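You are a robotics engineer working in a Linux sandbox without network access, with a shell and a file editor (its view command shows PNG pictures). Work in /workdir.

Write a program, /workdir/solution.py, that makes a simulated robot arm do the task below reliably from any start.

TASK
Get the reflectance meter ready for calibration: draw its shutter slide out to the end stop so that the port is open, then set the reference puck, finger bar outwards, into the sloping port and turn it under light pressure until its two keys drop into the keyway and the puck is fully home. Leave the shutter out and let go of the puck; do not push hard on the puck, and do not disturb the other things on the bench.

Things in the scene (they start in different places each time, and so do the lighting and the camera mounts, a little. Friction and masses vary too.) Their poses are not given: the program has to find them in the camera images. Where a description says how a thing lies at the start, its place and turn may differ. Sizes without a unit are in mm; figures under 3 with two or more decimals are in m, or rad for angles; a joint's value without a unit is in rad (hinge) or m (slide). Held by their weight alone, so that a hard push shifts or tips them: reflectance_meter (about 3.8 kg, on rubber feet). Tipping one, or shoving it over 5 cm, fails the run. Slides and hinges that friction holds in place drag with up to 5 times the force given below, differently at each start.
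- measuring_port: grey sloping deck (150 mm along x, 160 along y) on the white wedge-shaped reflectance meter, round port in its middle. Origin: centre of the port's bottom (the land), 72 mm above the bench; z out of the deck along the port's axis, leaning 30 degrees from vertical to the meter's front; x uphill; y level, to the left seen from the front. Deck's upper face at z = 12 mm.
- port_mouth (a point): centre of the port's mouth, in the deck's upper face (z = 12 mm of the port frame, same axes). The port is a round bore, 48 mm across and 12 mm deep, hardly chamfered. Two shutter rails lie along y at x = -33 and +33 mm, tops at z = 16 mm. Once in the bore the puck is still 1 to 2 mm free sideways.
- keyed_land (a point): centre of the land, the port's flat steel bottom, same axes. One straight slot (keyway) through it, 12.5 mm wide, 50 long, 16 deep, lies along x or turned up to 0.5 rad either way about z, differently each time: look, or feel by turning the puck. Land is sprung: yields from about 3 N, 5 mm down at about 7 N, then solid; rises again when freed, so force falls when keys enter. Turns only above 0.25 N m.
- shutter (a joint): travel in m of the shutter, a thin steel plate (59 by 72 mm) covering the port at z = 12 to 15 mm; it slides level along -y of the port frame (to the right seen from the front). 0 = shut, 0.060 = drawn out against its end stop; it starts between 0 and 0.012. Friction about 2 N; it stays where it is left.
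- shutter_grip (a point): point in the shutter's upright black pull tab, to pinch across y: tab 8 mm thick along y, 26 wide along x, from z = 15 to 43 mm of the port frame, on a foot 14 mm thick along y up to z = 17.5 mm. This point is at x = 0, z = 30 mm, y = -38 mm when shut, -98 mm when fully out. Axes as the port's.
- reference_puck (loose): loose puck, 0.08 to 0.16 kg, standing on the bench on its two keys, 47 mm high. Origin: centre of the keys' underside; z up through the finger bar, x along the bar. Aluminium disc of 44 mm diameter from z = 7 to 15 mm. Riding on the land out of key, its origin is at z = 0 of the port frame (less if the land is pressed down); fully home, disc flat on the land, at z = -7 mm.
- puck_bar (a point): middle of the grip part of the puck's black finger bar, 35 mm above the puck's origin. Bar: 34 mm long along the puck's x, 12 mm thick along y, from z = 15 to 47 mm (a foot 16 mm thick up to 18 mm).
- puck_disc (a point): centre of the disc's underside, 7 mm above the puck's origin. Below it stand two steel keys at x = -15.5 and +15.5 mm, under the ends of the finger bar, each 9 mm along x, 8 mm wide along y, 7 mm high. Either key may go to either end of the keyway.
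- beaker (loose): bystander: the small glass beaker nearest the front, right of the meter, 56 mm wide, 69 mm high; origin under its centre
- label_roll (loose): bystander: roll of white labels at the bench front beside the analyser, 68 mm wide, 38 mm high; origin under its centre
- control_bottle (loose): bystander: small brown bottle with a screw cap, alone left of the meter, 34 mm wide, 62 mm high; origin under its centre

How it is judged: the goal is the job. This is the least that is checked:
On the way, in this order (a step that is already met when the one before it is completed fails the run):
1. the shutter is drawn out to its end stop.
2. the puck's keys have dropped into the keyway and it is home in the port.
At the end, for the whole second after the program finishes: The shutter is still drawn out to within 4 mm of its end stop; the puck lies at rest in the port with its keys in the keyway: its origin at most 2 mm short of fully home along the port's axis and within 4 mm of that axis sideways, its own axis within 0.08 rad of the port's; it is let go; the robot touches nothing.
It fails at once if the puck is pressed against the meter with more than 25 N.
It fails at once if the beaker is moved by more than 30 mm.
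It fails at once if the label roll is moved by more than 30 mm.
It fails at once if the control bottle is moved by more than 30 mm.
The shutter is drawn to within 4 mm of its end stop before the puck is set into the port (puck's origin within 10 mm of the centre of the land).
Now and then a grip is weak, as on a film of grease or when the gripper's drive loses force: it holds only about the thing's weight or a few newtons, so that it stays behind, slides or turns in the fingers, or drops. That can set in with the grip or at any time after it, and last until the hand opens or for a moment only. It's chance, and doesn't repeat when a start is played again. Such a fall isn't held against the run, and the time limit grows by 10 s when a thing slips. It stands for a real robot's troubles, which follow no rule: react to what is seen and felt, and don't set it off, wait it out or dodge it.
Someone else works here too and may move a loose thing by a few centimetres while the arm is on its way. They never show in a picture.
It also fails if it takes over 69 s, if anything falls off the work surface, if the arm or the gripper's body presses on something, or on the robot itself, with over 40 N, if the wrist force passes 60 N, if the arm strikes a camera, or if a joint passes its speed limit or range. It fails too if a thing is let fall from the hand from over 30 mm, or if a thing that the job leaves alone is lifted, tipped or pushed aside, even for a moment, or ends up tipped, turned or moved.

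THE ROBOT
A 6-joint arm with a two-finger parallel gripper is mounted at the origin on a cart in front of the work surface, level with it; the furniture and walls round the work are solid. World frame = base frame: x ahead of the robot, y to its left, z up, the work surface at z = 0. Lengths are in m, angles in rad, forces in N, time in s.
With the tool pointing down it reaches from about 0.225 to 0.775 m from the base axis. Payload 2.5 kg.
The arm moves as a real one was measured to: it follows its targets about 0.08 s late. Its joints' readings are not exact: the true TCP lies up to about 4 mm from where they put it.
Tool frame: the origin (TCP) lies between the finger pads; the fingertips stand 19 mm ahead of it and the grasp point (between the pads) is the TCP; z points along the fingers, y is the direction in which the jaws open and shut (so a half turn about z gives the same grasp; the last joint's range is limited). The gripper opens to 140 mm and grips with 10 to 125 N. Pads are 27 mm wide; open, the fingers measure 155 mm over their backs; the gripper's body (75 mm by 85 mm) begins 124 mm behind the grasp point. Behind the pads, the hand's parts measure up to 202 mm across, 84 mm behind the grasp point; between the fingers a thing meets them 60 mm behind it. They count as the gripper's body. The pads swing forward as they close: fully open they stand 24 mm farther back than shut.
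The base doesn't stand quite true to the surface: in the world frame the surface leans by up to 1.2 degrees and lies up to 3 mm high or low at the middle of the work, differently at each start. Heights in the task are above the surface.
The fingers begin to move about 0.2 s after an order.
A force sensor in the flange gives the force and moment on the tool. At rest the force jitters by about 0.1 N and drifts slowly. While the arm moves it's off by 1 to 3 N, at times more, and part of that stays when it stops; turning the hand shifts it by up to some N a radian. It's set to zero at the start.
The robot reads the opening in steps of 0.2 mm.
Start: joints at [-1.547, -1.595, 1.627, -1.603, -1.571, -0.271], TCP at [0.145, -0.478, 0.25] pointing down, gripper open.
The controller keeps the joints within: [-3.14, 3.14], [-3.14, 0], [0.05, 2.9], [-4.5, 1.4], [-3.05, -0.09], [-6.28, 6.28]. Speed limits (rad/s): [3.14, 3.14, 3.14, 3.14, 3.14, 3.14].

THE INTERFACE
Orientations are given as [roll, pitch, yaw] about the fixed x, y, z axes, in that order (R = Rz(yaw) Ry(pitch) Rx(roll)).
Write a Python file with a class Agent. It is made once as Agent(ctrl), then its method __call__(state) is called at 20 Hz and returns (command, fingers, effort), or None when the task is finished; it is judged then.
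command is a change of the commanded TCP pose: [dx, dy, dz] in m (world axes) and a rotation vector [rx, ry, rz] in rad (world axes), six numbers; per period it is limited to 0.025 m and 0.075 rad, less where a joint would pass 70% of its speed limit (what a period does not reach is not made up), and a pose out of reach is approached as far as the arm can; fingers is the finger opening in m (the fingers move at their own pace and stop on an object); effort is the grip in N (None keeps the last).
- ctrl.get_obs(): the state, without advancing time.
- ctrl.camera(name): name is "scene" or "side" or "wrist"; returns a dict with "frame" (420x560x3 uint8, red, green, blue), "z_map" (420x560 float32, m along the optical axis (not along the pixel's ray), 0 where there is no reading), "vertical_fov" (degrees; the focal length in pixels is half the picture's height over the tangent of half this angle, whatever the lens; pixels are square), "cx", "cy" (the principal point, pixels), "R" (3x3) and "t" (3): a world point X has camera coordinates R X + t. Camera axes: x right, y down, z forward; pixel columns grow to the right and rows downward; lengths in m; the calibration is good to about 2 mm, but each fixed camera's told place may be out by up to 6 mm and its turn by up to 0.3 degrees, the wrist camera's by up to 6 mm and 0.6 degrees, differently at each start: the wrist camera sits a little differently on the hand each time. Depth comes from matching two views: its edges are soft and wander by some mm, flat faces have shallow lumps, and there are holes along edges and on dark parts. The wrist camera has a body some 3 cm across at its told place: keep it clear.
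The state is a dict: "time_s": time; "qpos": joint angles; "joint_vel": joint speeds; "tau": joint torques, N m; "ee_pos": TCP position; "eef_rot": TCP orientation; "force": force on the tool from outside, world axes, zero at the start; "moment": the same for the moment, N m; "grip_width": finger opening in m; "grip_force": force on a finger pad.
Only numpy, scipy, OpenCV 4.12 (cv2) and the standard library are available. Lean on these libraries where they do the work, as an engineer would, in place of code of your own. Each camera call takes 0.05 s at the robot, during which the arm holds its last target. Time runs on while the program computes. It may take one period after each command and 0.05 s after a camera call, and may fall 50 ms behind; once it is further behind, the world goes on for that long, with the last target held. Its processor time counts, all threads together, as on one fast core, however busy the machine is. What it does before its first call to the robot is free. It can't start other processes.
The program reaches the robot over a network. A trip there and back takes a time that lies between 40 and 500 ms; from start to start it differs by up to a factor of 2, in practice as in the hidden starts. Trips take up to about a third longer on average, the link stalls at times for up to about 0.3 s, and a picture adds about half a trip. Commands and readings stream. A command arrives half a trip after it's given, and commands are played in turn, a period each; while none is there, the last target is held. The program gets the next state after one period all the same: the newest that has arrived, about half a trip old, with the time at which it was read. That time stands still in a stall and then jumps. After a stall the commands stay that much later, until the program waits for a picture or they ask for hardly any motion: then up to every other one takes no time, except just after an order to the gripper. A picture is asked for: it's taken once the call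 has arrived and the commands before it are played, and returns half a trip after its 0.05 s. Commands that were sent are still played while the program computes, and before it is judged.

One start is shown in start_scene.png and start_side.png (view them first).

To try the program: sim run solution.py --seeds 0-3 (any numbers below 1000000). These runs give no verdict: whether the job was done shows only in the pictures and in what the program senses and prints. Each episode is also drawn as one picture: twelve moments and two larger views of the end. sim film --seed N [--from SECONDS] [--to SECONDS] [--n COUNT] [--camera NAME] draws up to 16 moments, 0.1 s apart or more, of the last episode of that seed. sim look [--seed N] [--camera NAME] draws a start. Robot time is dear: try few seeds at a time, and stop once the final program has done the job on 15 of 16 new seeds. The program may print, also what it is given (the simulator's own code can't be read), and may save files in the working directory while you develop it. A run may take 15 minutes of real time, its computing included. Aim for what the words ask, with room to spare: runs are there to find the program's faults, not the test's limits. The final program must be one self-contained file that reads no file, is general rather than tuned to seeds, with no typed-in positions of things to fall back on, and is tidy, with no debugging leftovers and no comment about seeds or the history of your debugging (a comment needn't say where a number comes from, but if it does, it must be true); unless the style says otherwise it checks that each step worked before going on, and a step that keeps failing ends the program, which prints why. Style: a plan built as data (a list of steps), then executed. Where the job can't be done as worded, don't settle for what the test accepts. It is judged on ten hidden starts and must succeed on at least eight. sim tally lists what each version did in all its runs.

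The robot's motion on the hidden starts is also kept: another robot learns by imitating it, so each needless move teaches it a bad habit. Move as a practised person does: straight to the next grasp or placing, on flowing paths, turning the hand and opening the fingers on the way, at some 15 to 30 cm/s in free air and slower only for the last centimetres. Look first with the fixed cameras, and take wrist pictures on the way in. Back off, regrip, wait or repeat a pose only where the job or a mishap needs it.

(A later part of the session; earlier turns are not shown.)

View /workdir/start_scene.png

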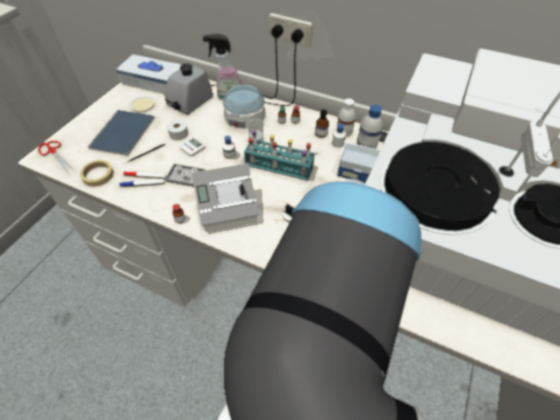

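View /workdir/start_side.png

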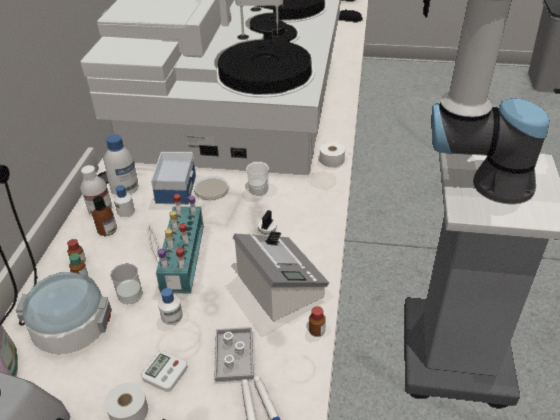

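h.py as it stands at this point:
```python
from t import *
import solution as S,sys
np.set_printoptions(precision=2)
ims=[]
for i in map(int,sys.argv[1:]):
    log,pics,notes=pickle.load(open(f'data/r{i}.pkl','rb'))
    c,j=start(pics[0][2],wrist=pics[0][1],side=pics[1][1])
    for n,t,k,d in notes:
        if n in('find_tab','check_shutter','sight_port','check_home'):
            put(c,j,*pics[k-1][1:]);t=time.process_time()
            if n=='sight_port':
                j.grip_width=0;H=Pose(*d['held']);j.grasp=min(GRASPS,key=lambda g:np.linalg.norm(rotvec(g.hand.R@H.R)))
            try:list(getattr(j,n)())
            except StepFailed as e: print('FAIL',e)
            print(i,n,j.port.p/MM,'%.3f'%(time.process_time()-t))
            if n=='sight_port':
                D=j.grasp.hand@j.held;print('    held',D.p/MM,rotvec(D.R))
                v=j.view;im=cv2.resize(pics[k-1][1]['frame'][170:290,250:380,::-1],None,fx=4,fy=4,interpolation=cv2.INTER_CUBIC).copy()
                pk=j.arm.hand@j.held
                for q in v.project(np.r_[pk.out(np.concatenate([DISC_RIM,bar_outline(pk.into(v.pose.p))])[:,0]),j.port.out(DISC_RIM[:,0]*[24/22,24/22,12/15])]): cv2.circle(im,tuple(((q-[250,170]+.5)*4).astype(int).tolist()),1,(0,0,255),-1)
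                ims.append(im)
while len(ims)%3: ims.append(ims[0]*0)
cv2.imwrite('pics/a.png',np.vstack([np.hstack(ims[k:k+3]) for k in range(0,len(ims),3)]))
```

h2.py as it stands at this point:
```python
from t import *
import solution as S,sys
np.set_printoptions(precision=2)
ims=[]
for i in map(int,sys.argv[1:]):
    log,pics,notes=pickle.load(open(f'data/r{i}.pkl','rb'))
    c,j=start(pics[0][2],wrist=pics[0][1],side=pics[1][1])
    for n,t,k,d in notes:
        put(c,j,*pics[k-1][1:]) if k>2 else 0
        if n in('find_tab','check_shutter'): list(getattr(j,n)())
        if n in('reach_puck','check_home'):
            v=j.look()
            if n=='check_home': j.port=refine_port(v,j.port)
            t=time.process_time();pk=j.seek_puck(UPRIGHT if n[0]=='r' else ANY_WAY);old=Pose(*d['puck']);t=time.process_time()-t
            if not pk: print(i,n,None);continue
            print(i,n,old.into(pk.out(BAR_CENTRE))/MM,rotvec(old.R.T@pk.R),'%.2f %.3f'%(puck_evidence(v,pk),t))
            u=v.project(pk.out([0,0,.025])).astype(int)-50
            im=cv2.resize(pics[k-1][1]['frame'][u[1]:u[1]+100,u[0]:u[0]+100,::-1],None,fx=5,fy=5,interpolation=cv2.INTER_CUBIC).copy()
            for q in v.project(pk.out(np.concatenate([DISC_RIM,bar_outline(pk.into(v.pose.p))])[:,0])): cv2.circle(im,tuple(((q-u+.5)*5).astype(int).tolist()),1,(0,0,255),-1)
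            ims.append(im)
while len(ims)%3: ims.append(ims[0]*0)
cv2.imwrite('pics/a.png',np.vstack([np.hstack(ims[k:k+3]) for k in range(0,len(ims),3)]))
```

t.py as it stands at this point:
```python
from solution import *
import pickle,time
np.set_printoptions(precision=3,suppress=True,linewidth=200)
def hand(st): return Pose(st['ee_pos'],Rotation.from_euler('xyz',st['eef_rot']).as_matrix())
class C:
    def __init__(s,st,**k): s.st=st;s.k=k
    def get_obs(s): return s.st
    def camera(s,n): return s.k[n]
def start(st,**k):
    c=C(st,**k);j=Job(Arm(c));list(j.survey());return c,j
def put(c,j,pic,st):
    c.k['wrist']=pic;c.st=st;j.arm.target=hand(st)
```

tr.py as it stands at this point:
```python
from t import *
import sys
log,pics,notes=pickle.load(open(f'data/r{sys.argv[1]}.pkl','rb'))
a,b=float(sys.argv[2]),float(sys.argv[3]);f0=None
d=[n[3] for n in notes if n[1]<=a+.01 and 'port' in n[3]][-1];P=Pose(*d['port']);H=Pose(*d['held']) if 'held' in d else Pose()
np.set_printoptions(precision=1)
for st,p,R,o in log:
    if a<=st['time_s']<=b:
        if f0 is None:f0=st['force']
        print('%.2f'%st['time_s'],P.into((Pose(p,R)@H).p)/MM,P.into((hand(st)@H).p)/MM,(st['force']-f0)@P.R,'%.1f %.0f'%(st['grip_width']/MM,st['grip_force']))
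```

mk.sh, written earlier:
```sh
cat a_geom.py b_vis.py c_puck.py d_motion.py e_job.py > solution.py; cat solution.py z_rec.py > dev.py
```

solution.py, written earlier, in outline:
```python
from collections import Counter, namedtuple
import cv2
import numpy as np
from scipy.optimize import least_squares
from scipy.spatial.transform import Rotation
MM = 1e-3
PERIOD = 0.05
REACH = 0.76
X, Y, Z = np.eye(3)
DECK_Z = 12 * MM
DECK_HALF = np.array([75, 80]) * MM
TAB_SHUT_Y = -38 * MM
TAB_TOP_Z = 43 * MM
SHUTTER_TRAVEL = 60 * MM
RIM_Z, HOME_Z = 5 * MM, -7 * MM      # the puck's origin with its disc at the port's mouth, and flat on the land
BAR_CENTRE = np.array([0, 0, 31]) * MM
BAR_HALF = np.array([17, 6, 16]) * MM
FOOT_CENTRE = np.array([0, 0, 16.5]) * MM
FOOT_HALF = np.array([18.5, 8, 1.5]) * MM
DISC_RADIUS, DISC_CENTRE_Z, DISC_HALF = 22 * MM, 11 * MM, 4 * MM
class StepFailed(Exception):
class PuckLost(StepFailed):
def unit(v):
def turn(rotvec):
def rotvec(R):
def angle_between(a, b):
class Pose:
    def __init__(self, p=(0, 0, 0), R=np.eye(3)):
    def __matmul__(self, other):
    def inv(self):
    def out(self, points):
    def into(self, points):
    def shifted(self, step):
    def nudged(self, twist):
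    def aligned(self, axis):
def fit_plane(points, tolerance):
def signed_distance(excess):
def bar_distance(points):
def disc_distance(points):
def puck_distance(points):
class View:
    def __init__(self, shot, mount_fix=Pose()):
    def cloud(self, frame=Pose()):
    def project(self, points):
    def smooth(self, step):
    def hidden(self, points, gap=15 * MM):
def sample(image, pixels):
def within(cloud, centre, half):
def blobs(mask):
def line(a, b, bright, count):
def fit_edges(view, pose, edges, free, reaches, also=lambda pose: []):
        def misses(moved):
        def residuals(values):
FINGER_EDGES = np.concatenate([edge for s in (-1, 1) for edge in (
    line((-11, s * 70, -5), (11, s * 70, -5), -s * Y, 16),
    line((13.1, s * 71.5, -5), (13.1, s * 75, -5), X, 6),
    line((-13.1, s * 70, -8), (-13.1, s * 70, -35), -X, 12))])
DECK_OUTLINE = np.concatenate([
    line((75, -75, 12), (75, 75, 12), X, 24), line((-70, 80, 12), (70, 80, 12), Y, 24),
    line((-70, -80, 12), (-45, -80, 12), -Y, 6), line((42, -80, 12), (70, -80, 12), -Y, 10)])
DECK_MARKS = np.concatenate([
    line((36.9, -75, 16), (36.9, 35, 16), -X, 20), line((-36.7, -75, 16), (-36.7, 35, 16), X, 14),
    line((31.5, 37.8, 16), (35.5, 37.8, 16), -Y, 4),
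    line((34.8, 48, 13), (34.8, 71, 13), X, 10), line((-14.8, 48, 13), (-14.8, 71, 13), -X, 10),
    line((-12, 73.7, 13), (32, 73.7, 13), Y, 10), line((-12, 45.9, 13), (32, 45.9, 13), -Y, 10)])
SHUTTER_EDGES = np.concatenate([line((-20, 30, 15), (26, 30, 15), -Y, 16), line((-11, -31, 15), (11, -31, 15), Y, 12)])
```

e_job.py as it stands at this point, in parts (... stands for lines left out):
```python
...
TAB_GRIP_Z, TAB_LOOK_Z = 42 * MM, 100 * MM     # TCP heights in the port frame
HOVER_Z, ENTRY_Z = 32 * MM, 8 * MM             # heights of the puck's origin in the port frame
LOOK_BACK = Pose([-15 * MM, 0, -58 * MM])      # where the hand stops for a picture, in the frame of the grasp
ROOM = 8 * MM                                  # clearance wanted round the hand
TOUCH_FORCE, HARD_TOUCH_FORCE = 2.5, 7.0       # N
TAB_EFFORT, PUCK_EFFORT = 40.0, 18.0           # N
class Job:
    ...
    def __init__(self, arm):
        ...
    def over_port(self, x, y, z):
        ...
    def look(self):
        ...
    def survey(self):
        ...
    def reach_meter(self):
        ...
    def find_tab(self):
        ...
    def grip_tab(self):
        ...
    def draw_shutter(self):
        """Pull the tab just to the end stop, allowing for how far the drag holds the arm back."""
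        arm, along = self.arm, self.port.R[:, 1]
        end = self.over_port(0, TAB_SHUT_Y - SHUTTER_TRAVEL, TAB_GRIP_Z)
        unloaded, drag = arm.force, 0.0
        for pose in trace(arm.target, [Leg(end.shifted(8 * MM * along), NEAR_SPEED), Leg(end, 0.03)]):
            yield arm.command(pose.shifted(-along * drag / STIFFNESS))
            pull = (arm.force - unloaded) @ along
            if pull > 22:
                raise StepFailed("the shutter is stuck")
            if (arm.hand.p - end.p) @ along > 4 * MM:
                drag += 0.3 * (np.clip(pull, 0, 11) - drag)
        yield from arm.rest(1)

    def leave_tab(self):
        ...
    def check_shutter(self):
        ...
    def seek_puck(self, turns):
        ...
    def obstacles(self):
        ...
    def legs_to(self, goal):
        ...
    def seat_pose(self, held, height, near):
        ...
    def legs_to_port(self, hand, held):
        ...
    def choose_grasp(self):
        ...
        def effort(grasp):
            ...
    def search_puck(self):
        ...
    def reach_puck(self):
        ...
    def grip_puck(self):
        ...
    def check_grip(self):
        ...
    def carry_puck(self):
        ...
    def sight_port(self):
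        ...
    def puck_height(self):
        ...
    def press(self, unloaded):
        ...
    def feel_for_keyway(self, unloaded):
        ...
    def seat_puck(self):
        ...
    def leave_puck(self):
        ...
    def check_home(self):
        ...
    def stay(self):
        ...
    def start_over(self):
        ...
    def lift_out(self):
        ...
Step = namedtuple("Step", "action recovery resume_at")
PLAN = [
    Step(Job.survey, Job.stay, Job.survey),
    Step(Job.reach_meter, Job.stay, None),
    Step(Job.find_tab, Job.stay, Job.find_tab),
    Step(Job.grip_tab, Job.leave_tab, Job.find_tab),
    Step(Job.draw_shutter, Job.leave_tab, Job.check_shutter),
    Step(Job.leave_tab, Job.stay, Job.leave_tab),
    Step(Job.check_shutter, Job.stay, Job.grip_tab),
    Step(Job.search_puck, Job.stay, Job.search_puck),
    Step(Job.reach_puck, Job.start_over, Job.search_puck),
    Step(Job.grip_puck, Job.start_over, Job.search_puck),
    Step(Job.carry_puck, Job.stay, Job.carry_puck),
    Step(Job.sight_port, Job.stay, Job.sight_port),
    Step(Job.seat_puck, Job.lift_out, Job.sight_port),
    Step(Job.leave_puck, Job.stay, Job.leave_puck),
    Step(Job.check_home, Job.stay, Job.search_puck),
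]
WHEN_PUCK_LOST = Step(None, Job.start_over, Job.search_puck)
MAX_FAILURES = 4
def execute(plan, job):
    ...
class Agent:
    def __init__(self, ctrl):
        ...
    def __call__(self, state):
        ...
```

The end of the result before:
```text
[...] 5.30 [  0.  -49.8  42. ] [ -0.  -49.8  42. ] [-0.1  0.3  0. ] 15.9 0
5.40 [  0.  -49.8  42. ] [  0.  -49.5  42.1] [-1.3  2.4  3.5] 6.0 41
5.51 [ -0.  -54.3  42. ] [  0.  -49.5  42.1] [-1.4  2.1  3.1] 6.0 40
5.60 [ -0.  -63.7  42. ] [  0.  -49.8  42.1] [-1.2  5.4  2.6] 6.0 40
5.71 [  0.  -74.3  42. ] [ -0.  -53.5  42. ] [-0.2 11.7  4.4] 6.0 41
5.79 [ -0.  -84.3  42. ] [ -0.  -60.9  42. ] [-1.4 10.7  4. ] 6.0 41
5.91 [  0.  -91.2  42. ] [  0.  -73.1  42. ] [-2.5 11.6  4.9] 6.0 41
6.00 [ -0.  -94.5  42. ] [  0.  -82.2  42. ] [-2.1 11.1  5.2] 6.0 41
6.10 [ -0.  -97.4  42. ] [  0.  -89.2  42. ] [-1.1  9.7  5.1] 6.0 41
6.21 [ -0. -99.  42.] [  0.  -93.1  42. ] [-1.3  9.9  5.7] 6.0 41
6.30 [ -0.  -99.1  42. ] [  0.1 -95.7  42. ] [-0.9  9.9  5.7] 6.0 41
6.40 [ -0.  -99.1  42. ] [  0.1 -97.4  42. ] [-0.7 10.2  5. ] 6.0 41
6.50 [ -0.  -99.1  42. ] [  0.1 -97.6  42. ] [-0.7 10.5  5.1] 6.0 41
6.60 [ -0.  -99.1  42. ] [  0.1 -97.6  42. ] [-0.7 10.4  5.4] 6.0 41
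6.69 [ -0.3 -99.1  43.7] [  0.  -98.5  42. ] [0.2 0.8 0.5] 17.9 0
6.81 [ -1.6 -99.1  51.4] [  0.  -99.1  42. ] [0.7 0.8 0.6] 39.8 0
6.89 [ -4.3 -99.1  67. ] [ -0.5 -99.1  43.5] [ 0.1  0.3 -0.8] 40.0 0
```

```bash
cd /workdir; python3 - <<'E'
s=open('e_job.py').read()
s=s.replace("end = self.over_port(0, TAB_SHUT_Y - SHUTTER_TRAVEL, TAB_GRIP_Z)","end = self.over_port(0, TAB_SHUT_Y - SHUTTER_TRAVEL - 0.5 * MM, TAB_GRIP_Z)")
open('e_job.py','w').write(s)
E
sh mk.sh; sim run dev.py --seeds 10-17 | grep -v drawn
```

```text
seed 10: ran (18.65 s, 0.29 s of it while the program computed)
  peaks (forces smoothed over 0.04 s; joint_speed as a share of its limit): {'wrist_N': 9.06, 'joint_speed': 0.43}
  printed:
      [0.0-0.3] survey puck [555.305 176.125  -1.867]
      [4.0-4.3] find_tab travel 10.6 key 0.000 port [539.281 404.9    71.44 ]
      [7.7-7.9] check_shutter travel 60.3 key -0.276 port [539.145 405.211  71.306]
      [7.9-9.2] reach_puck puck [552.418 162.122  -2.214] grasp 18
      [12.3-12.8] sight_port port [539.331 404.859  72.108]
      [12.8-15.9] seat_puck h -7.9
    puck seen -0.2 mm from home, 1.9 mm off the axis, tilted 0.019 rad
    done: the shutter is out and the puck is home
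    saved r 10
seed 11: ran (18.47 s, 0.51 s of it while the program computed)
  peaks (forces smoothed over 0.04 s; joint_speed as a share of its limit): {'wrist_N': 15.21, 'joint_speed': 0.48}
  printed:
      [3.5-4.0] find_tab travel 2.4 key 0.000 port [499.577 297.034  65.545]
      [7.2-7.3] check_shutter travel 59.9 key 0.480 port [499.412 297.151  64.371]
      [7.3-9.2] reach_puck puck [533.923 132.863  -3.539] grasp 18
      [12.8-13.0] sight_port port [499.891 297.     66.46 ]
      [13.0-15.8] seat_puck h -8.3
    puck seen -0.1 mm from home, 2.0 mm off the axis, tilted 0.030 rad
    done: the shutter is out and the puck is home
    saved r 11
seed 12: ran (18.51 s, 0.39 s of it while the program computed)
  peaks (forces smoothed over 0.04 s; joint_speed as a share of its limit): {'wrist_N': 10.34, 'joint_speed': 0.39}
  printed:
      [0.0-0.3] survey puck [491.652 247.903   5.406]
      [3.9-4.2] find_tab travel 11.2 key 0.000 port [582.117 342.623  71.583]
      [7.2-7.5] check_shutter travel 59.6 key 0.170 port [582.105 342.636  71.421]
      [7.5-9.6] reach_puck puck [488.128 234.342  -0.063] grasp 0
      [12.9-13.1] sight_port port [582.215 342.553  71.919]
      [13.1-15.8] seat_puck h -8.4
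    puck seen -0.2 mm from home, 2.1 mm off the axis, tilted 0.023 rad
    done: the shutter is out and the puck is home
    saved r 9
seed 13: ran (19.07 s, 0.31 s of it while the program computed)
  peaks (forces smoothed over 0.04 s; joint_speed as a share of its limit): {'wrist_N': 13.0, 'joint_speed': 0.43}; upsets: ['reference_puck was moved 32 mm at 3.1 s']
  printed:
      [0.0-0.3] survey puck [484.712 221.038   1.843]
      [4.0-4.3] find_tab travel 9.4 key 0.000 port [505.786 414.548  70.649]
      [7.5-7.8] check_shutter travel 60.0 key -0.252 port [505.705 414.692  69.924]
      [7.8-9.9] reach_puck puck [470.068 187.683  -1.003] grasp 18
      [13.1-13.3] sight_port port [505.604 414.618  71.581]
      [13.3-16.3] seat_puck h -8.0
    puck seen -0.3 mm from home, 1.6 mm off the axis, tilted 0.040 rad
    done: the shutter is out and the puck is home
    saved r 12
seed 14: ran (19.07 s, 0.47 s of it while the program computed)
  peaks (forces smoothed over 0.04 s; joint_speed as a share of its limit): {'wrist_N': 10.98, 'joint_speed': 0.41}
  printed:
      [0.0-0.4] survey puck [569.888  94.262   0.021]
      [4.1-4.3] find_tab travel 10.5 key 0.000 port [504.08  416.171  69.206]
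      [7.4-7.6] check_shutter travel 59.7 key -0.040 port [503.88  416.094  68.803]
      [7.6-9.6] reach_puck puck [562.03   88.665   2.218] grasp 5
      [12.8-13.0] sight_port port [504.537 416.236  70.385]
      [13.0-16.1] seat_puck h -7.2
    puck seen -0.3 mm from home, 3.0 mm off the axis, tilted 0.015 rad
    done: the shutter is out and the puck is home
    saved r 13
seed 15: ran (19.36 s, 0.42 s of it while the program computed)
  peaks (forces smoothed over 0.04 s; joint_speed as a share of its limit): {'wrist_N': 11.68, 'joint_speed': 0.47}
  printed:
      [0.0-0.3] survey puck [486.749  89.201  -7.738]
      [4.0-4.3] find_tab travel 11.0 key 0.000 port [489.277 445.894  69.57 ]
      [7.5-7.8] check_shutter travel 60.1 key -0.168 port [488.85  445.965  69.01 ]
      [7.8-10.1] reach_puck puck [488.89   76.411  -6.602] grasp 3
      [13.7-14.0] sight_port port [489.337 446.036  70.447]
      [14.0-16.7] seat_puck h -8.1
    puck seen -0.0 mm from home, 2.5 mm off the axis, tilted 0.018 rad
    done: the shutter is out and the puck is home
    saved r 15
seed 16: ran (35.95 s, 2.55 s of it while the program computed)
  peaks (forces smoothed over 0.04 s; joint_speed as a share of its limit): {'wrist_N': 9.94, 'joint_speed': 0.68}; upsets: ['reference_puck was moved 20 mm at 2.8 s']
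  printed:
      [0.0-0.2] survey puck [541.328 114.451   8.88 ]
      [3.6-3.8] find_tab travel 3.7 key 0.000 port [558.068 281.548  71.357]
      [6.9-7.1] check_shutter travel 60.0 key 0.455 port [557.889 281.837  70.657]
      [7.1-9.3] reach_puck puck [554.759 104.54    2.232] grasp 24
      [13.0-13.3] sight_port port [558.473 282.53   71.108]
      [13.3-15.7] seat_puck h -7.7
    16.9 s: check_home failed: the puck is not to be seen in the port
    22.4 s: search_puck failed: the puck is nowhere to be seen
    26.4 s: search_puck failed: the puck is nowhere to be seen
    30.4 s: search_puck failed: the puck is nowhere to be seen
    34.4 s: search_puck failed: the puck is nowhere to be seen
    giving up at search_puck: the puck is nowhere to be seen
    saved r 16
seed 17: ran (16.99 s, 0.45 s of it while the program computed)
  peaks (forces smoothed over 0.04 s; joint_speed as a share of its limit): {'wrist_N': 9.65, 'joint_speed': 0.4}
  printed:
      [0.0-0.2] survey puck [418.414  88.765   2.441]
      [3.7-3.9] find_tab travel 5.7 key 0.000 port [573.657 302.264  70.031]
      [7.0-7.3] check_shutter travel 60.0 key -0.335 port [573.662 302.568  69.671]
      [7.3-8.8] reach_puck puck [418.394  86.688  -5.266] grasp 20
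      [11.6-11.8] sight_port port [573.483 302.138  71.125]
      [11.8-14.3] seat_puck h -7.9
    puck seen -0.2 mm from home, 1.7 mm off the axis, tilted 0.010 rad
    done: the shutter is out and the puck is home
    saved r 14
8 run
```

View /workdir/pics/film_38_16.png

```bash
cd /workdir; ls pics | tail -20; OMP_NUM_THREADS=1 python3 h.py 16 13 15 11 12 14 | grep -E "held|FAIL|seen"; cp pics/a.png pics/b.png; OMP_NUM_THREADS=1 python3 h2.py 13 15 11
```

View /workdir/pics/b.png

View /workdir/pics/a.png

```text
The path /workdir/pics/film_38_16.png does not exist. Please provide a valid path.
```

```text
film_34_4.png
film_36_3.png
film_36_4.png
film_44_10.png
film_44_11.png
film_44_12.png
film_44_13.png
film_44_14.png
film_44_15.png
film_44_16.png
film_44_17.png
film_9_0.png
film_9_1.png
film_9_2.png
look_1.png
look_2.png
scene.png
side.png
top.png
wrist.png
    held [ 0.69 -0.   -0.94] [ 0.   -0.03  0.  ]
FAIL the puck is not to be seen in the port
    held [0.06 0.   0.26] [-0.   -0.01 -0.  ]
puck seen -0.4 mm from home, 3.0 mm off the axis, tilted 0.014 rad
    held [-2.26 -0.   -0.27] [-0.    0.05  0.  ]
puck seen -0.1 mm from home, 2.5 mm off the axis, tilted 0.018 rad
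    held [ 0.31  0.   -0.02] [-0.    0.01  0.  ]
puck seen -0.1 mm from home, 2.0 mm off the axis, tilted 0.029 rad
    held [ 3.53  0.   -1.66] [ 0.   -0.02  0.  ]
puck seen -0.3 mm from home, 1.6 mm off the axis, tilted 0.040 rad
    held [0.32 0.   1.15] [-0.  0. -0.]
puck seen -0.2 mm from home, 1.7 mm off the axis, tilted 0.012 rad
13 reach_puck [-0.    0.01 31.  ] [-0.01 -0.    0.  ] 0.92 0.077
13 check_home [ 0.08  0.   31.03] [0. 0. 0.] 1.00 0.091
15 reach_puck [ 0.    0.01 31.01] [-0.01 -0.01  0.  ] 1.00 0.041
15 check_home [ 0.    0.01 31.01] [ 0. -0.  0.] 0.96 0.101
11 reach_puck [ 0.  0. 31.] [ 0.01 -0.02 -0.  ] 1.00 0.045
11 check_home [-0.02 -0.02 31.07] [-0. -0.  0.] 1.00 0.104
```

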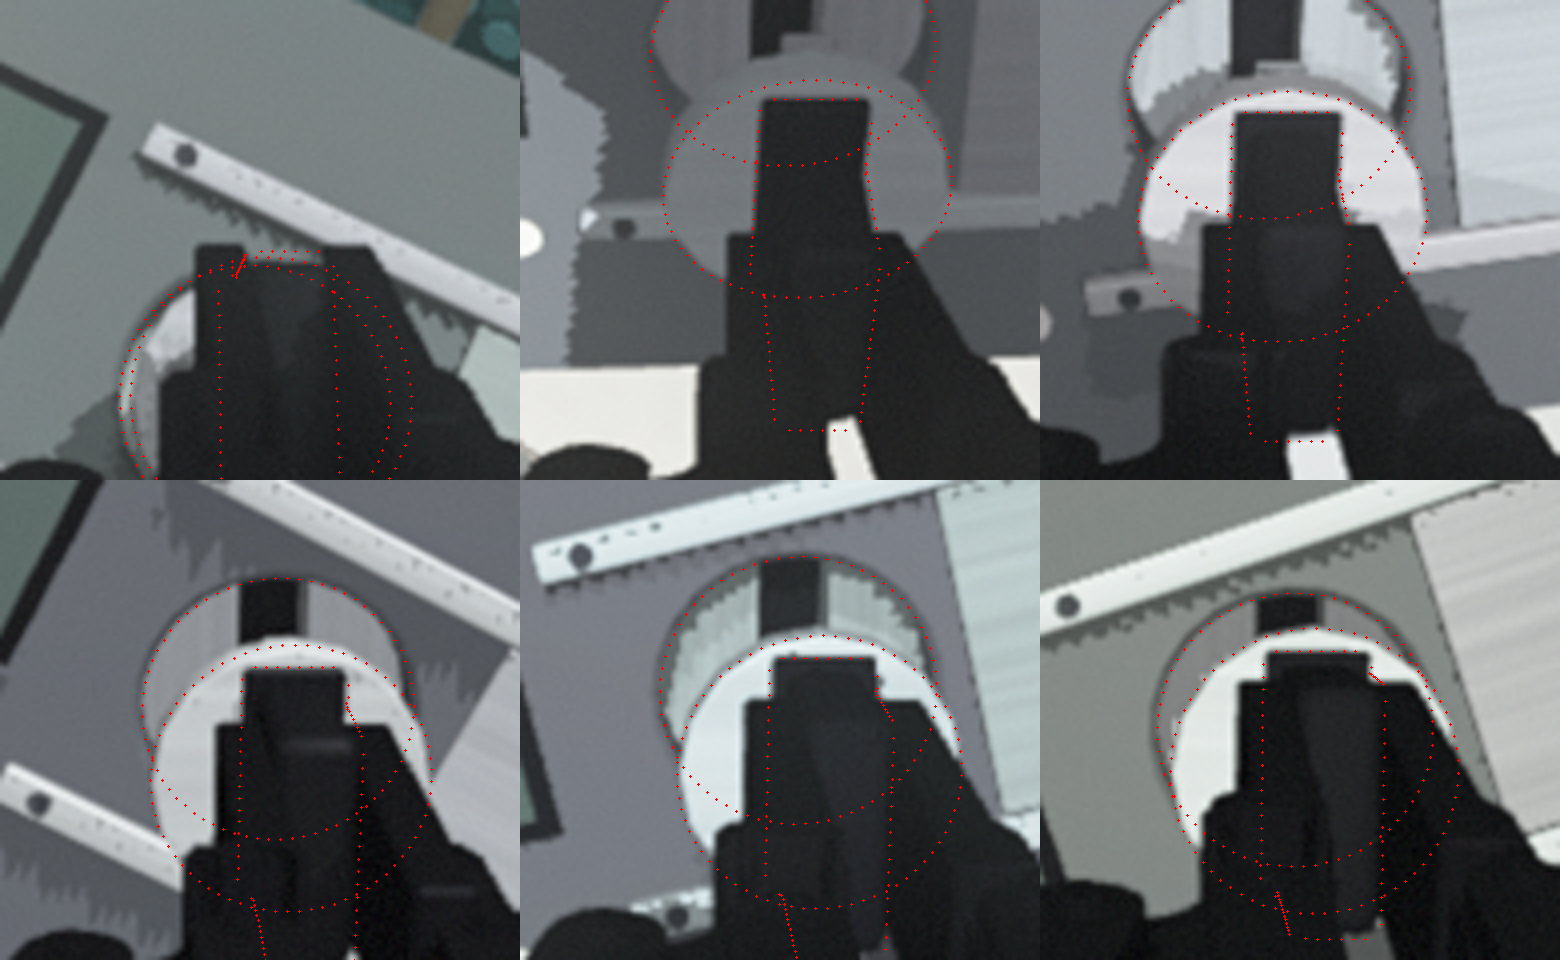

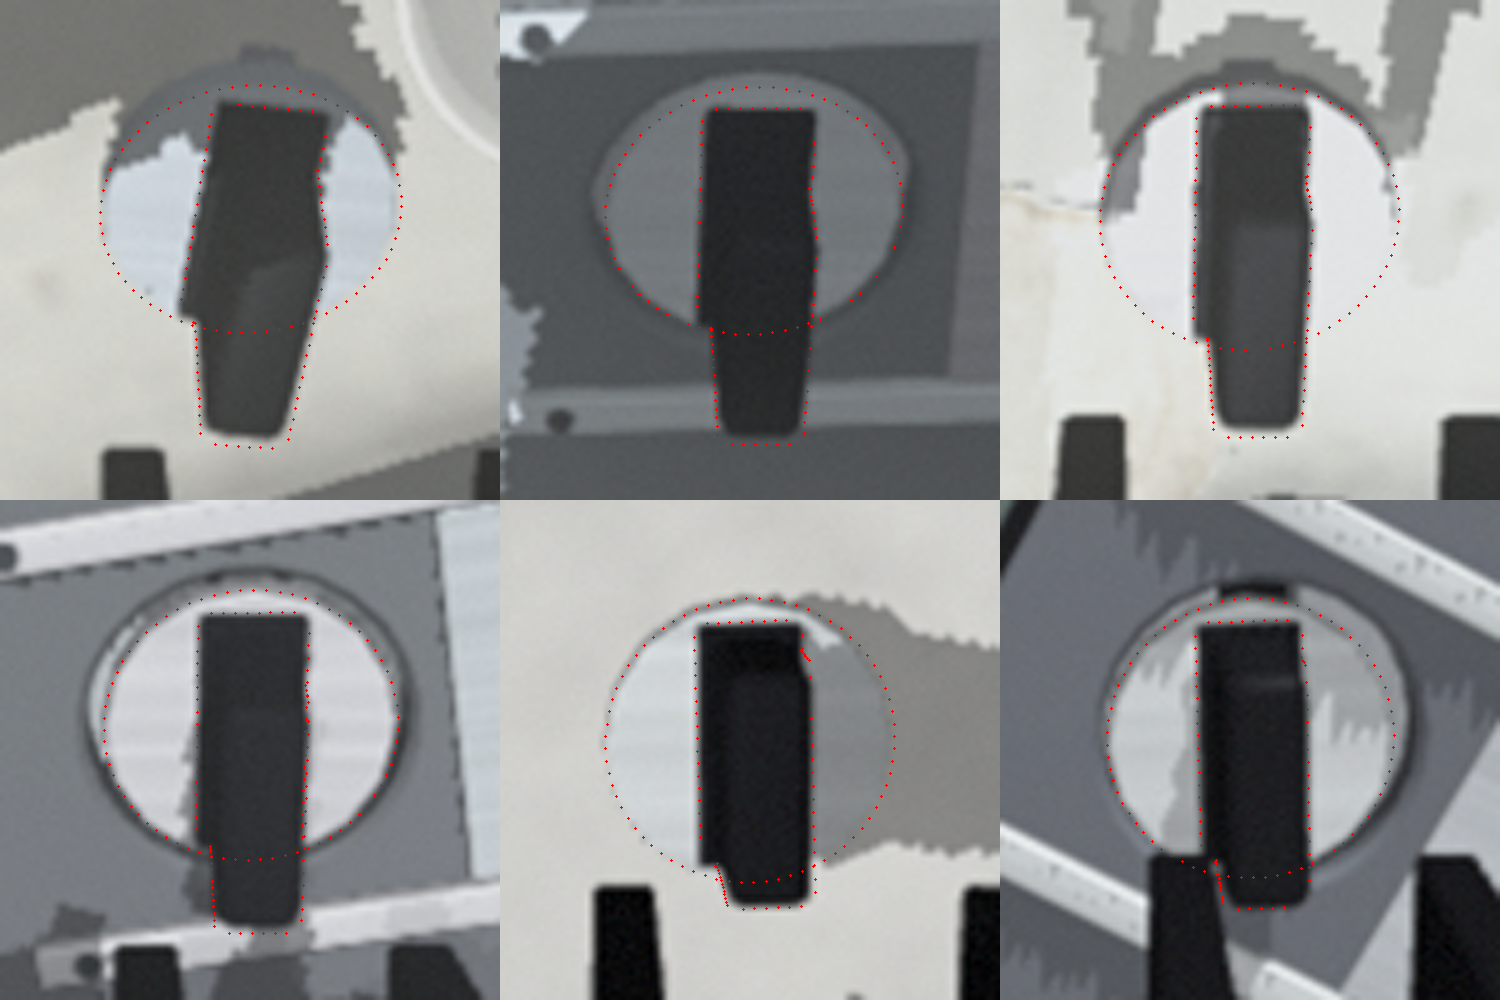

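View /workdir/pics/film_44_16.png

```bash
cd /workdir; cat > v.py <<'E'
from t import *
import solution as S
log,pics,notes=pickle.load(open(f'data/r16.pkl','rb'))
print([(n[0],n[2]) for n in notes])
c,j=start(pics[0][2],wrist=pics[0][1],side=pics[1][1]);j.port=Pose(*notes[-1][3]['port']);j.travel=.06
old=S.puck_evidence
def ev(v,p):
    print('  ',j.port.into(p.p)/MM,p.R[:,2]@j.port.R,surface_seen(v,p,BAR_SURFACE),surface_seen(v,p,DISC_SURFACE));return old(v,p)
S.puck_evidence=ev
for k in range(6,10):
    put(c,j,*pics[k][1:]);j.look();print(k,j.seek_puck(ANY_WAY))
cv2.imwrite('pics/a.png',np.vstack([np.hstack([p[1]['frame'][...,::-1] for p in pics[k:k+3]]) for k in (4,7)]))
E
python3 v.py; python3 tr.py 12 10.6 16.3 | awk 'NR%3==0'; python3 h2.py 12;
```

```bash
cd /workdir; cp pics/a.png pics/b.png; python3 v.py >/dev/null
```

View /workdir/pics/a.png

View /workdir/pics/b.png

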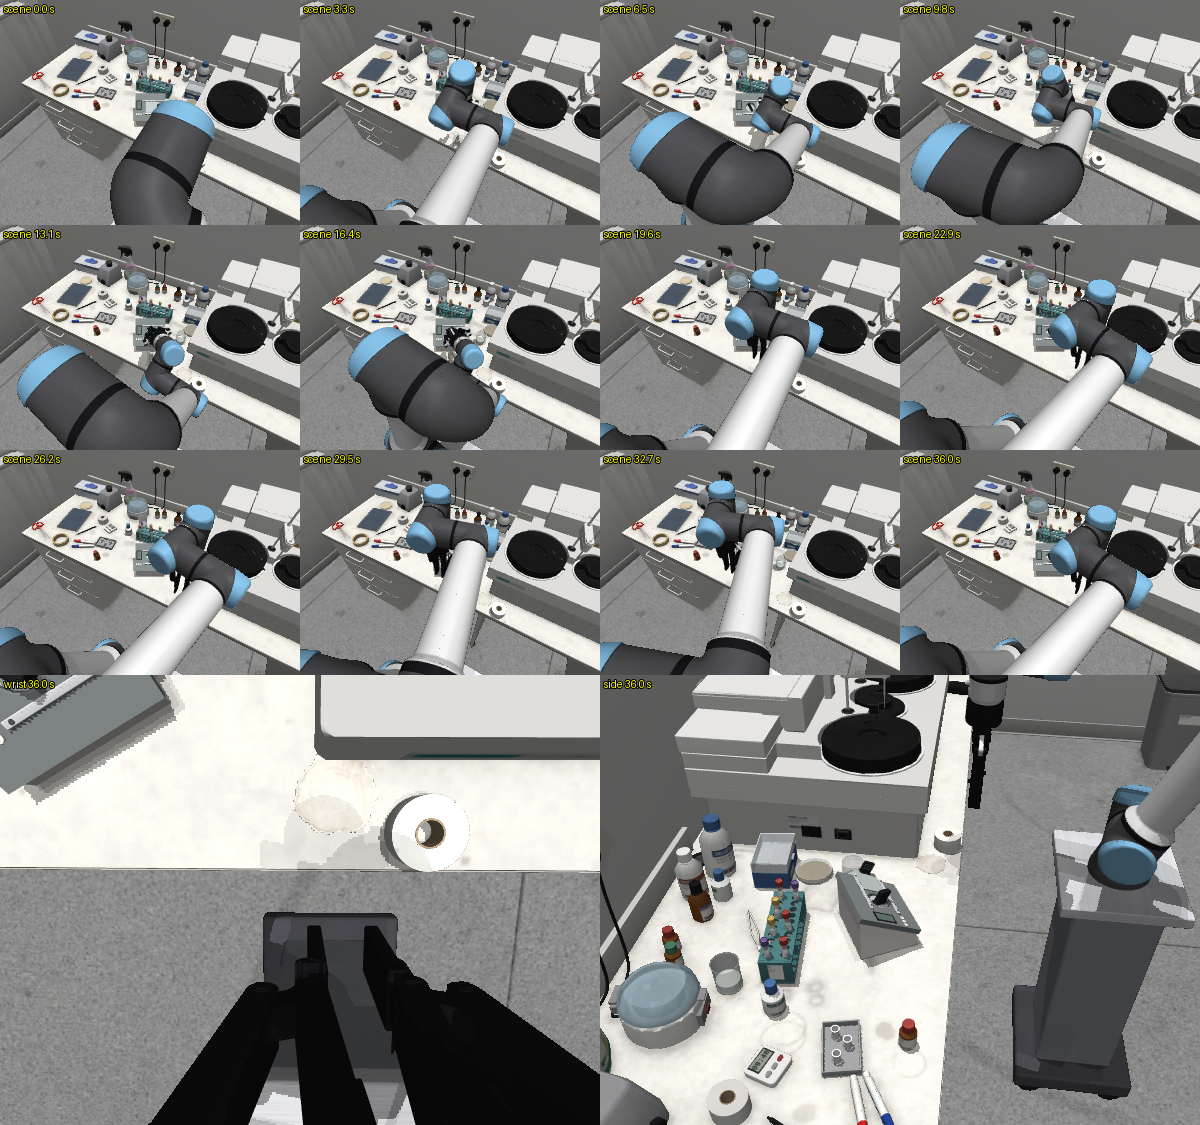

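```text
[('survey', 2), ('reach_meter', 2), ('find_tab', 3), ('grip_tab', 3), ('draw_shutter', 3), ('leave_tab', 3), ('check_shutter', 4), ('search_puck', 4), ('reach_puck', 5), ('grip_puck', 5), ('carry_puck', 5), ('sight_port', 6), ('seat_puck', 6), ('leave_puck', 6), ('check_home', 7), ('search_puck', 10), ('search_puck', 13), ('search_puck', 16), ('search_puck', 19)]
   [ 27.288 288.717 -33.473] [ 0.11   0.767 -0.632] (0.0, 0.0) (0.0, 0.0)
   [  8.023 309.453 -42.49 ] [ 0.313 -0.473 -0.823] (np.float64(0.5555555555555556), np.float32(52.0)) (0.0, 0.0)
   [ 18.452 287.935 -37.053] [ 0.363  0.478 -0.8  ] (0.0, 0.0) (0.0, 0.0)
   [  6.258 307.683 -44.343] [ 0.437 -0.433 -0.789] (np.float64(0.5769230769230769), np.float32(52.0)) (np.float64(0.18181818181818182), np.float32(73.5))
   [ 20.78  317.886 -34.356] [-0.063 -0.608 -0.792] (np.float64(0.56), np.float32(57.0)) (0.0, 0.0)
   [-79.    101.506 -22.642] [-0.079 -0.974 -0.211] (np.float64(0.7692307692307693), np.float32(107.0)) (0.0, 0.0)
   [ -89.754 -100.857  -22.577] [ 0.346  0.929 -0.135] (0.0, 0.0) (0.0, 0.0)
6 None
   [-260.484 -265.615  110.135] [-0.347  0.812 -0.469] (np.float64(0.5833333333333334), np.float32(140.0)) (0.0, 0.0)
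   [-250.333 -228.975  118.997] [-0.663 -0.351 -0.662] (0.0, 0.0) (np.float64(0.2916666666666667), np.float32(223.0))
7 None
   [ 35.899 279.108 -77.219] [-0.726  0.539  0.427] (np.float64(0.6818181818181818), np.float32(47.0)) (0.0, 0.0)
   [ -1.408 298.562 -45.721] [ 0.635 -0.143 -0.759] (np.float64(0.6470588235294118), np.float32(48.0)) (0.0, 0.0)
8 None
   [-244.615 -254.268  105.449] [-0.719  0.677 -0.158] (np.float64(0.5714285714285714), np.float32(225.0)) (0.0, 0.0)
   [-225.879 -210.818   88.665] [-0.941  0.338  0.001] (np.float64(0.6363636363636364), np.float32(214.0)) (np.float64(0.23529411764705882), np.float32(225.0))
   [-269.264 -250.716  121.709] [-0.264  0.452 -0.852] (np.float64(0.25), np.float32(85.0)) (np.float64(0.21739130434782608), np.float32(225.0))
9 None
10.75 [-128.3 -186.3   44.8] [-124.6 -186.3   51.3] [-0.1  0.3 -1.4] 36.1 0
10.88 [-128.3 -186.3   44.8] [-128.2 -186.3   45.4] [ 0.1  0.5 -1.1] 36.1 0
11.06 [-128.3 -186.3   44.8] [-128.3 -186.3   44.8] [ 0.9  0.5 -0.7] 36.1 0
11.21 [-128.3 -186.3   44.8] [-128.2 -186.4   44.9] [ 0.8  0.5 -0.9] 11.0 21
11.35 [-126.  -186.3   48.7] [-128.2 -186.4   44.9] [1.3 0.7 0.1] 11.0 22
11.50 [-115.4 -186.2   66.8] [-128.2 -186.4   44.9] [ 0.7  0.5 -1.7] 11.0 21
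11.62 [ -94.6 -180.3   97.4] [-126.6 -186.2   48.5] [-1.7  0.1 -3.3] 11.0 21
11.80 [ -73.8 -155.9  112.5] [-114.  -185.9   69.5] [-1.6  0.2 -3. ] 11.0 21
11.95 [ -60.6 -128.5  112. ] [ -92.1 -178.2   98.9] [ 0.3 -3.4 -0.7] 11.0 21
12.11 [ -47.7 -101.1  111.1] [ -71.5 -152.1  112.1] [-0.7 -0.3 -1.5] 11.0 21
12.25 [-34.8 -73.7 110.3] [ -59.5 -126.1  111.8] [-2.1 -0.2 -2. ] 11.0 21
12.40 [-21.9 -46.4 109.4] [-46.6 -98.7 110.9] [-1.5 -0.8 -0.9] 11.0 21
12.56 [ -9.  -19.2 108.6] [-33.  -69.7 110. ] [-2.9 -0.9 -3.4] 11.0 21
12.68 [-0.5 -1.  96.1] [-23.  -48.4 109.3] [-2.3 -2.2 -2.3] 11.0 21
12.86 [-0.  0. 80.] [ -7.6 -15.7 107.6] [-0.9 -2.1 -1. ] 11.0 21
13.00 [ 0. -0. 78.] [-0.7 -1.3 94.1] [-1.6 -2.2 -3.3] 11.0 21
13.47 [ 2.4 -0.4 70.3] [-0.3  0.  77.8] [-2.8 -3.5 -2.3] 11.0 21
13.51 [ 3.4 -0.6 60.9] [-0.2 -0.  77.8] [-3.  -3.6 -1.8] 11.0 21
13.78 [ 3.4 -0.6 57.2] [ 1.1 -0.2 73.7] [-2.5 -2.7 -2.3] 11.0 21
13.91 [ 3.4 -0.6 57.2] [ 2.6 -0.4 69.2] [-2.8 -2.5 -2.1] 11.0 21
14.08 [ 3.4 -0.6 57.2] [ 2.9 -0.6 59.3] [-2.8 -2.6 -2.5] 11.0 21
14.22 [ 3.3 -0.6 55.4] [ 3.  -0.6 57. ] [-2.7 -3.  -2.9] 11.0 21
14.38 [ 3.3 -0.6 55. ] [ 3.1 -0.6 56.5] [-2.  -2.9 -2.9] 11.0 21
14.53 [ 3.3 -0.6 54. ] [ 3.1 -0.6 55. ] [-2.5 -3.2 -3.9] 11.0 21
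14.68 [ 3.3 -0.6 53.5] [ 3.1 -0.6 54.5] [-2.6 -2.7 -4. ] 11.0 21
14.82 [ 3.3 -0.6 52.7] [ 3.1 -0.6 53.7] [-2.6 -3.  -3.2] 11.0 21
14.97 [ 3.3 -0.6 51.8] [ 3.1 -0.6 53. ] [-2.6 -3.2 -3. ] 11.0 21
15.13 [ 3.3 -0.6 50.5] [ 3.1 -0.6 52.2] [-2.7 -2.4 -2.8] 11.0 21
15.27 [ 3.3 -0.6 48.9] [ 3.1 -0.6 51.1] [-2.5 -2.6 -2.9] 11.0 21
15.43 [ 3.3 -0.6 47.5] [ 3.1 -0.6 49.7] [-2.2 -2.7 -2.9] 11.0 21
15.57 [ 3.3 -0.6 45.9] [ 3.  -0.6 48.1] [-3.2 -2.7 -2.7] 11.0 21
15.72 [ 3.3 -0.6 44.5] [ 3.1 -0.6 46.7] [-2.4 -2.7 -2.9] 11.0 21
15.88 [ 3.3 -0.6 43. ] [ 3.  -0.6 45.2] [-2.4 -2.3 -2.9] 11.0 21
16.02 [ 3.3 -0.6 41.5] [ 3.  -0.6 43.7] [-2.4 -2.4 -2.6] 11.0 21
16.17 [ 3.3 -0.6 40.5] [ 3.1 -0.6 42.4] [-3.5 -3.5  0.6] 11.0 21
12 reach_puck [-0.    0.01 30.99] [ 0.   -0.01 -0.  ] 1.00 0.173
12 check_home [ 0.   -0.01 30.99] [-0.  0. -0.] 1.00 0.094
```

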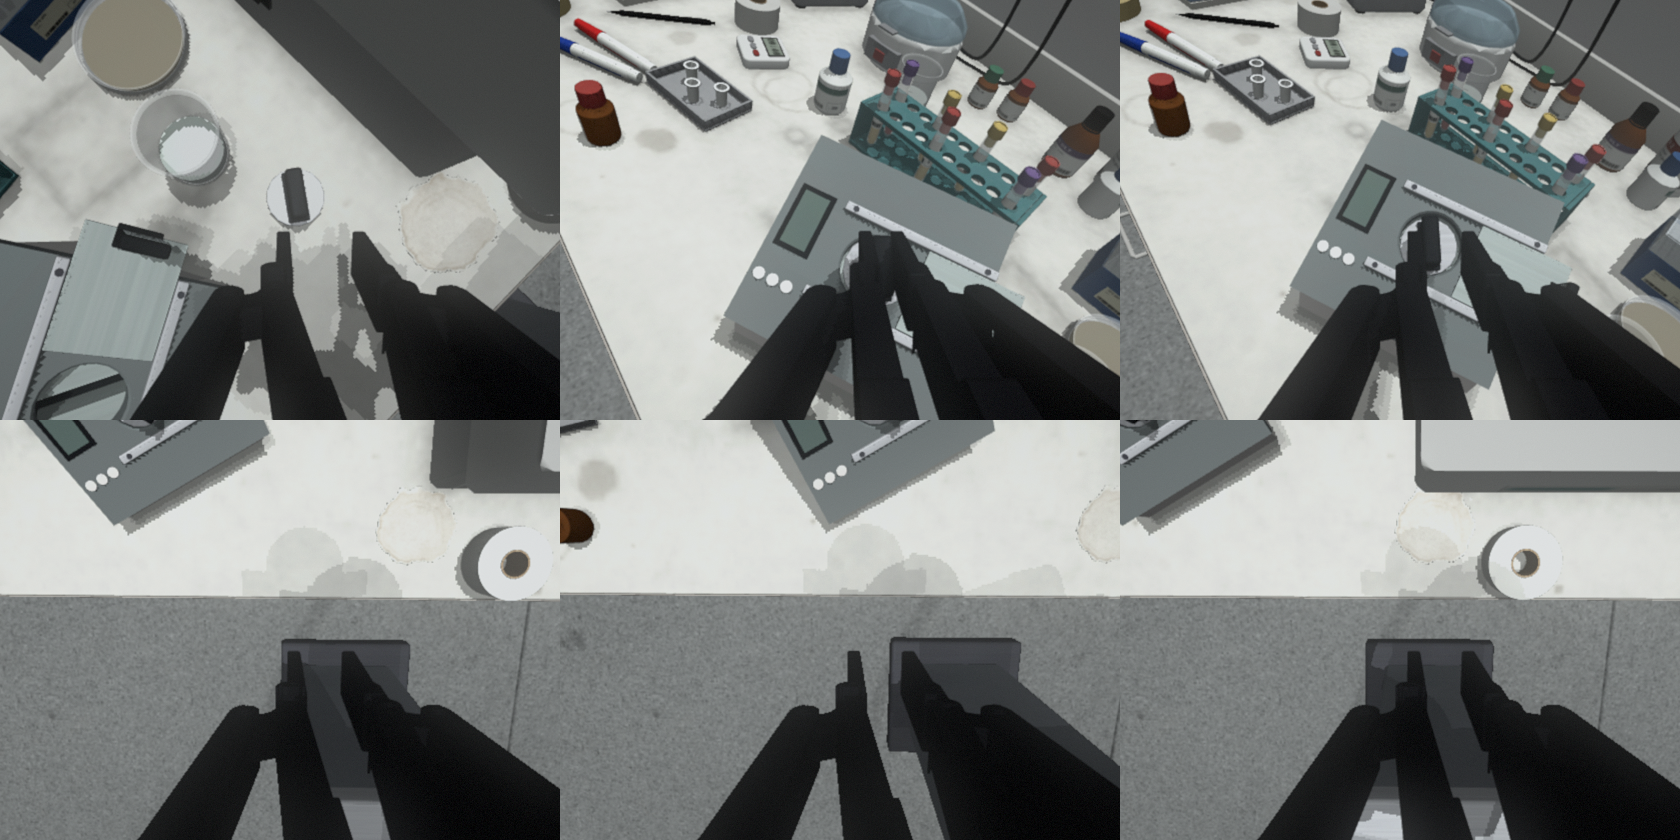

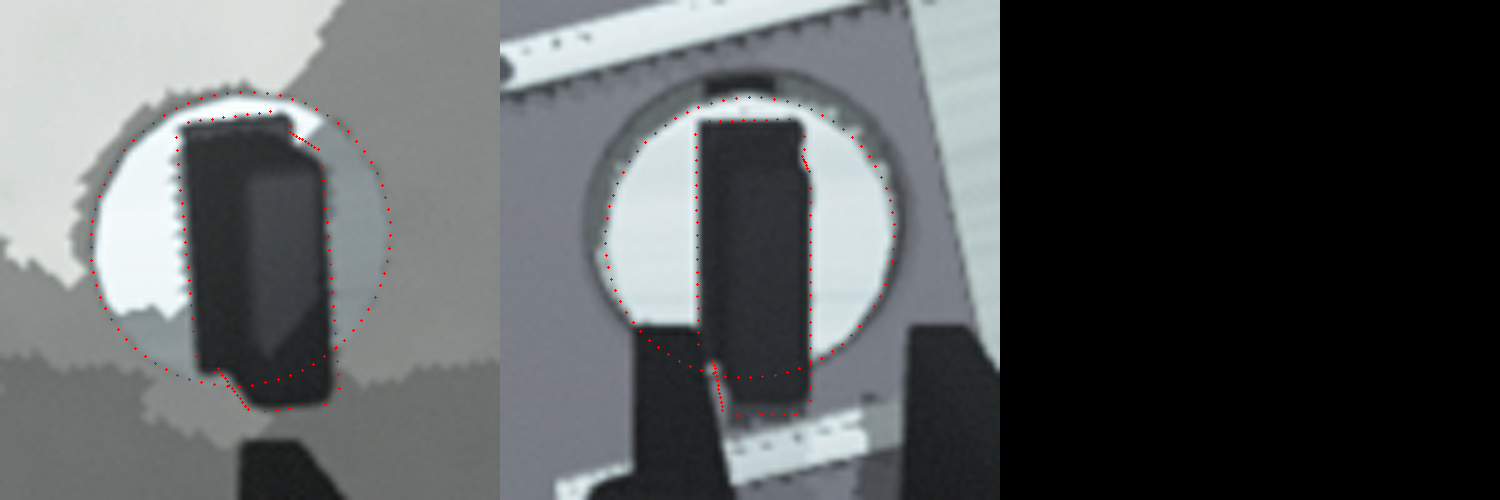

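```bash
cd /workdir; cat > v.py <<'E'
from t import *
np.set_printoptions(precision=2)
for i in (5,6,7,8,9,10,11,12,13,14,15,16):
    log,pics,notes=pickle.load(open(f'data/r{i}.pkl','rb'))
    fix=calibrate_mount(View(pics[0][1]),hand(pics[0][2]))
    d=[n[3] for n in notes if n[0]=='grip_puck'][0];H=Pose(*d['held']);P=Pose(*[n[3] for n in notes if n[0]=='sight_port'][0]['port'])
    w=[(s['grip_width'],s['grip_force']) for s,*_ in log if s['grip_force']>5 and s['time_s']>9]
    for n,c,st in pics[5:]:
        if st['grip_width']<.013:
            h=held_puck(View(c,fix),hand(st),H,st['grip_width'],P)
            print(i,'%.1f'%st['time_s'],h and (h.out(H.into([0,0,.008]))/MM-[0,0,8],rotvec(h.R@H.R.T)),np.min(w,0),np.max(w,0))
E
python3 v.py
```

```text
5 11.7 (array([-0.96, -0.  , -0.35]), array([-0.  ,  0.02, -0.  ])) [ 0.01 36.83] [ 0.01 43.11]
5 13.2 (array([-0.6 ,  0.  , -0.32]), array([-0.  ,  0.02, -0.  ])) [ 0.01 36.83] [ 0.01 43.11]
6 12.6 (array([-0.69,  0.  ,  0.02]), array([0.  , 0.02, 0.  ])) [ 0.01 40.16] [ 0.01 42.8 ]
6 14.1 (array([-0.37, -0.  , -0.1 ]), array([0.  , 0.01, 0.  ])) [ 0.01 40.16] [ 0.01 42.8 ]
7 11.7 (array([-0.88,  0.  , -0.52]), array([-0.  ,  0.02, -0.  ])) [ 0.01 20.91] [ 0.01 22.35]
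7 13.2 (array([-0.66, -0.  , -0.29]), array([-0.  ,  0.02, -0.  ])) [ 0.01 20.91] [ 0.01 22.35]
7 13.9 (array([-0.4 ,  0.  ,  0.36]), array([0.  , 0.01, 0.  ])) [ 0.01 20.91] [ 0.01 22.35]
7 16.6 (array([-0.27, -0.  , -0.31]), array([-0.  ,  0.01,  0.  ])) [ 0.01 20.91] [ 0.01 22.35]
8 12.7 (array([-0.56,  0.  , -0.31]), array([ 0.  ,  0.01, -0.  ])) [ 0.01 21.2 ] [ 0.01 22.27]
8 14.2 (array([-0.44,  0.  ,  0.06]), array([ 0.  ,  0.02, -0.  ])) [ 0.01 21.2 ] [ 0.01 22.27]
8 14.9 (array([-0.52, -0.  ,  0.98]), array([ 0.  ,  0.02, -0.  ])) [ 0.01 21.2 ] [ 0.01 22.27]
8 17.1 (array([-0.49,  0.  ,  0.11]), array([ 0.  ,  0.01, -0.  ])) [ 0.01 21.2 ] [ 0.01 22.27]
9 13.1 (array([-1.07, -0.  , -0.12]), array([0.  , 0.02, 0.  ])) [0.01 6.68] [ 0.01 21.58]
10 12.8 (array([-1.15,  0.  , -0.61]), array([-0.  ,  0.01,  0.  ])) [ 0.01 21.32] [ 0.01 21.85]
11 13.0 (array([-0.81,  0.  ,  0.02]), array([ 0.  ,  0.01, -0.  ])) [ 0.01 22.12] [ 0.01 22.64]
12 13.3 (array([-2.81,  0.  ,  1.67]), array([-0.  , -0.02, -0.  ])) [ 0.01 20.55] [ 0.01 21.52]
13 13.0 (array([-0.43, -0.  , -0.03]), array([0.  , 0.01, 0.  ])) [ 0.01 21.39] [ 0.01 22.01]
14 11.8 (array([-0.18,  0.  , -1.2 ]), array([0., 0., 0.])) [ 0.01 21.38] [ 0.01 21.9 ]
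15 14.0 (array([0.  , 0.  , 0.21]), array([-0.  , -0.05, -0.  ])) [ 0.01 20.65] [ 0.01 21.42]
16 13.3 (array([-0.07,  0.  ,  1.13]), array([-0.  , -0.03, -0.  ])) [ 0.01 18.41] [ 0.01 21.76]
```

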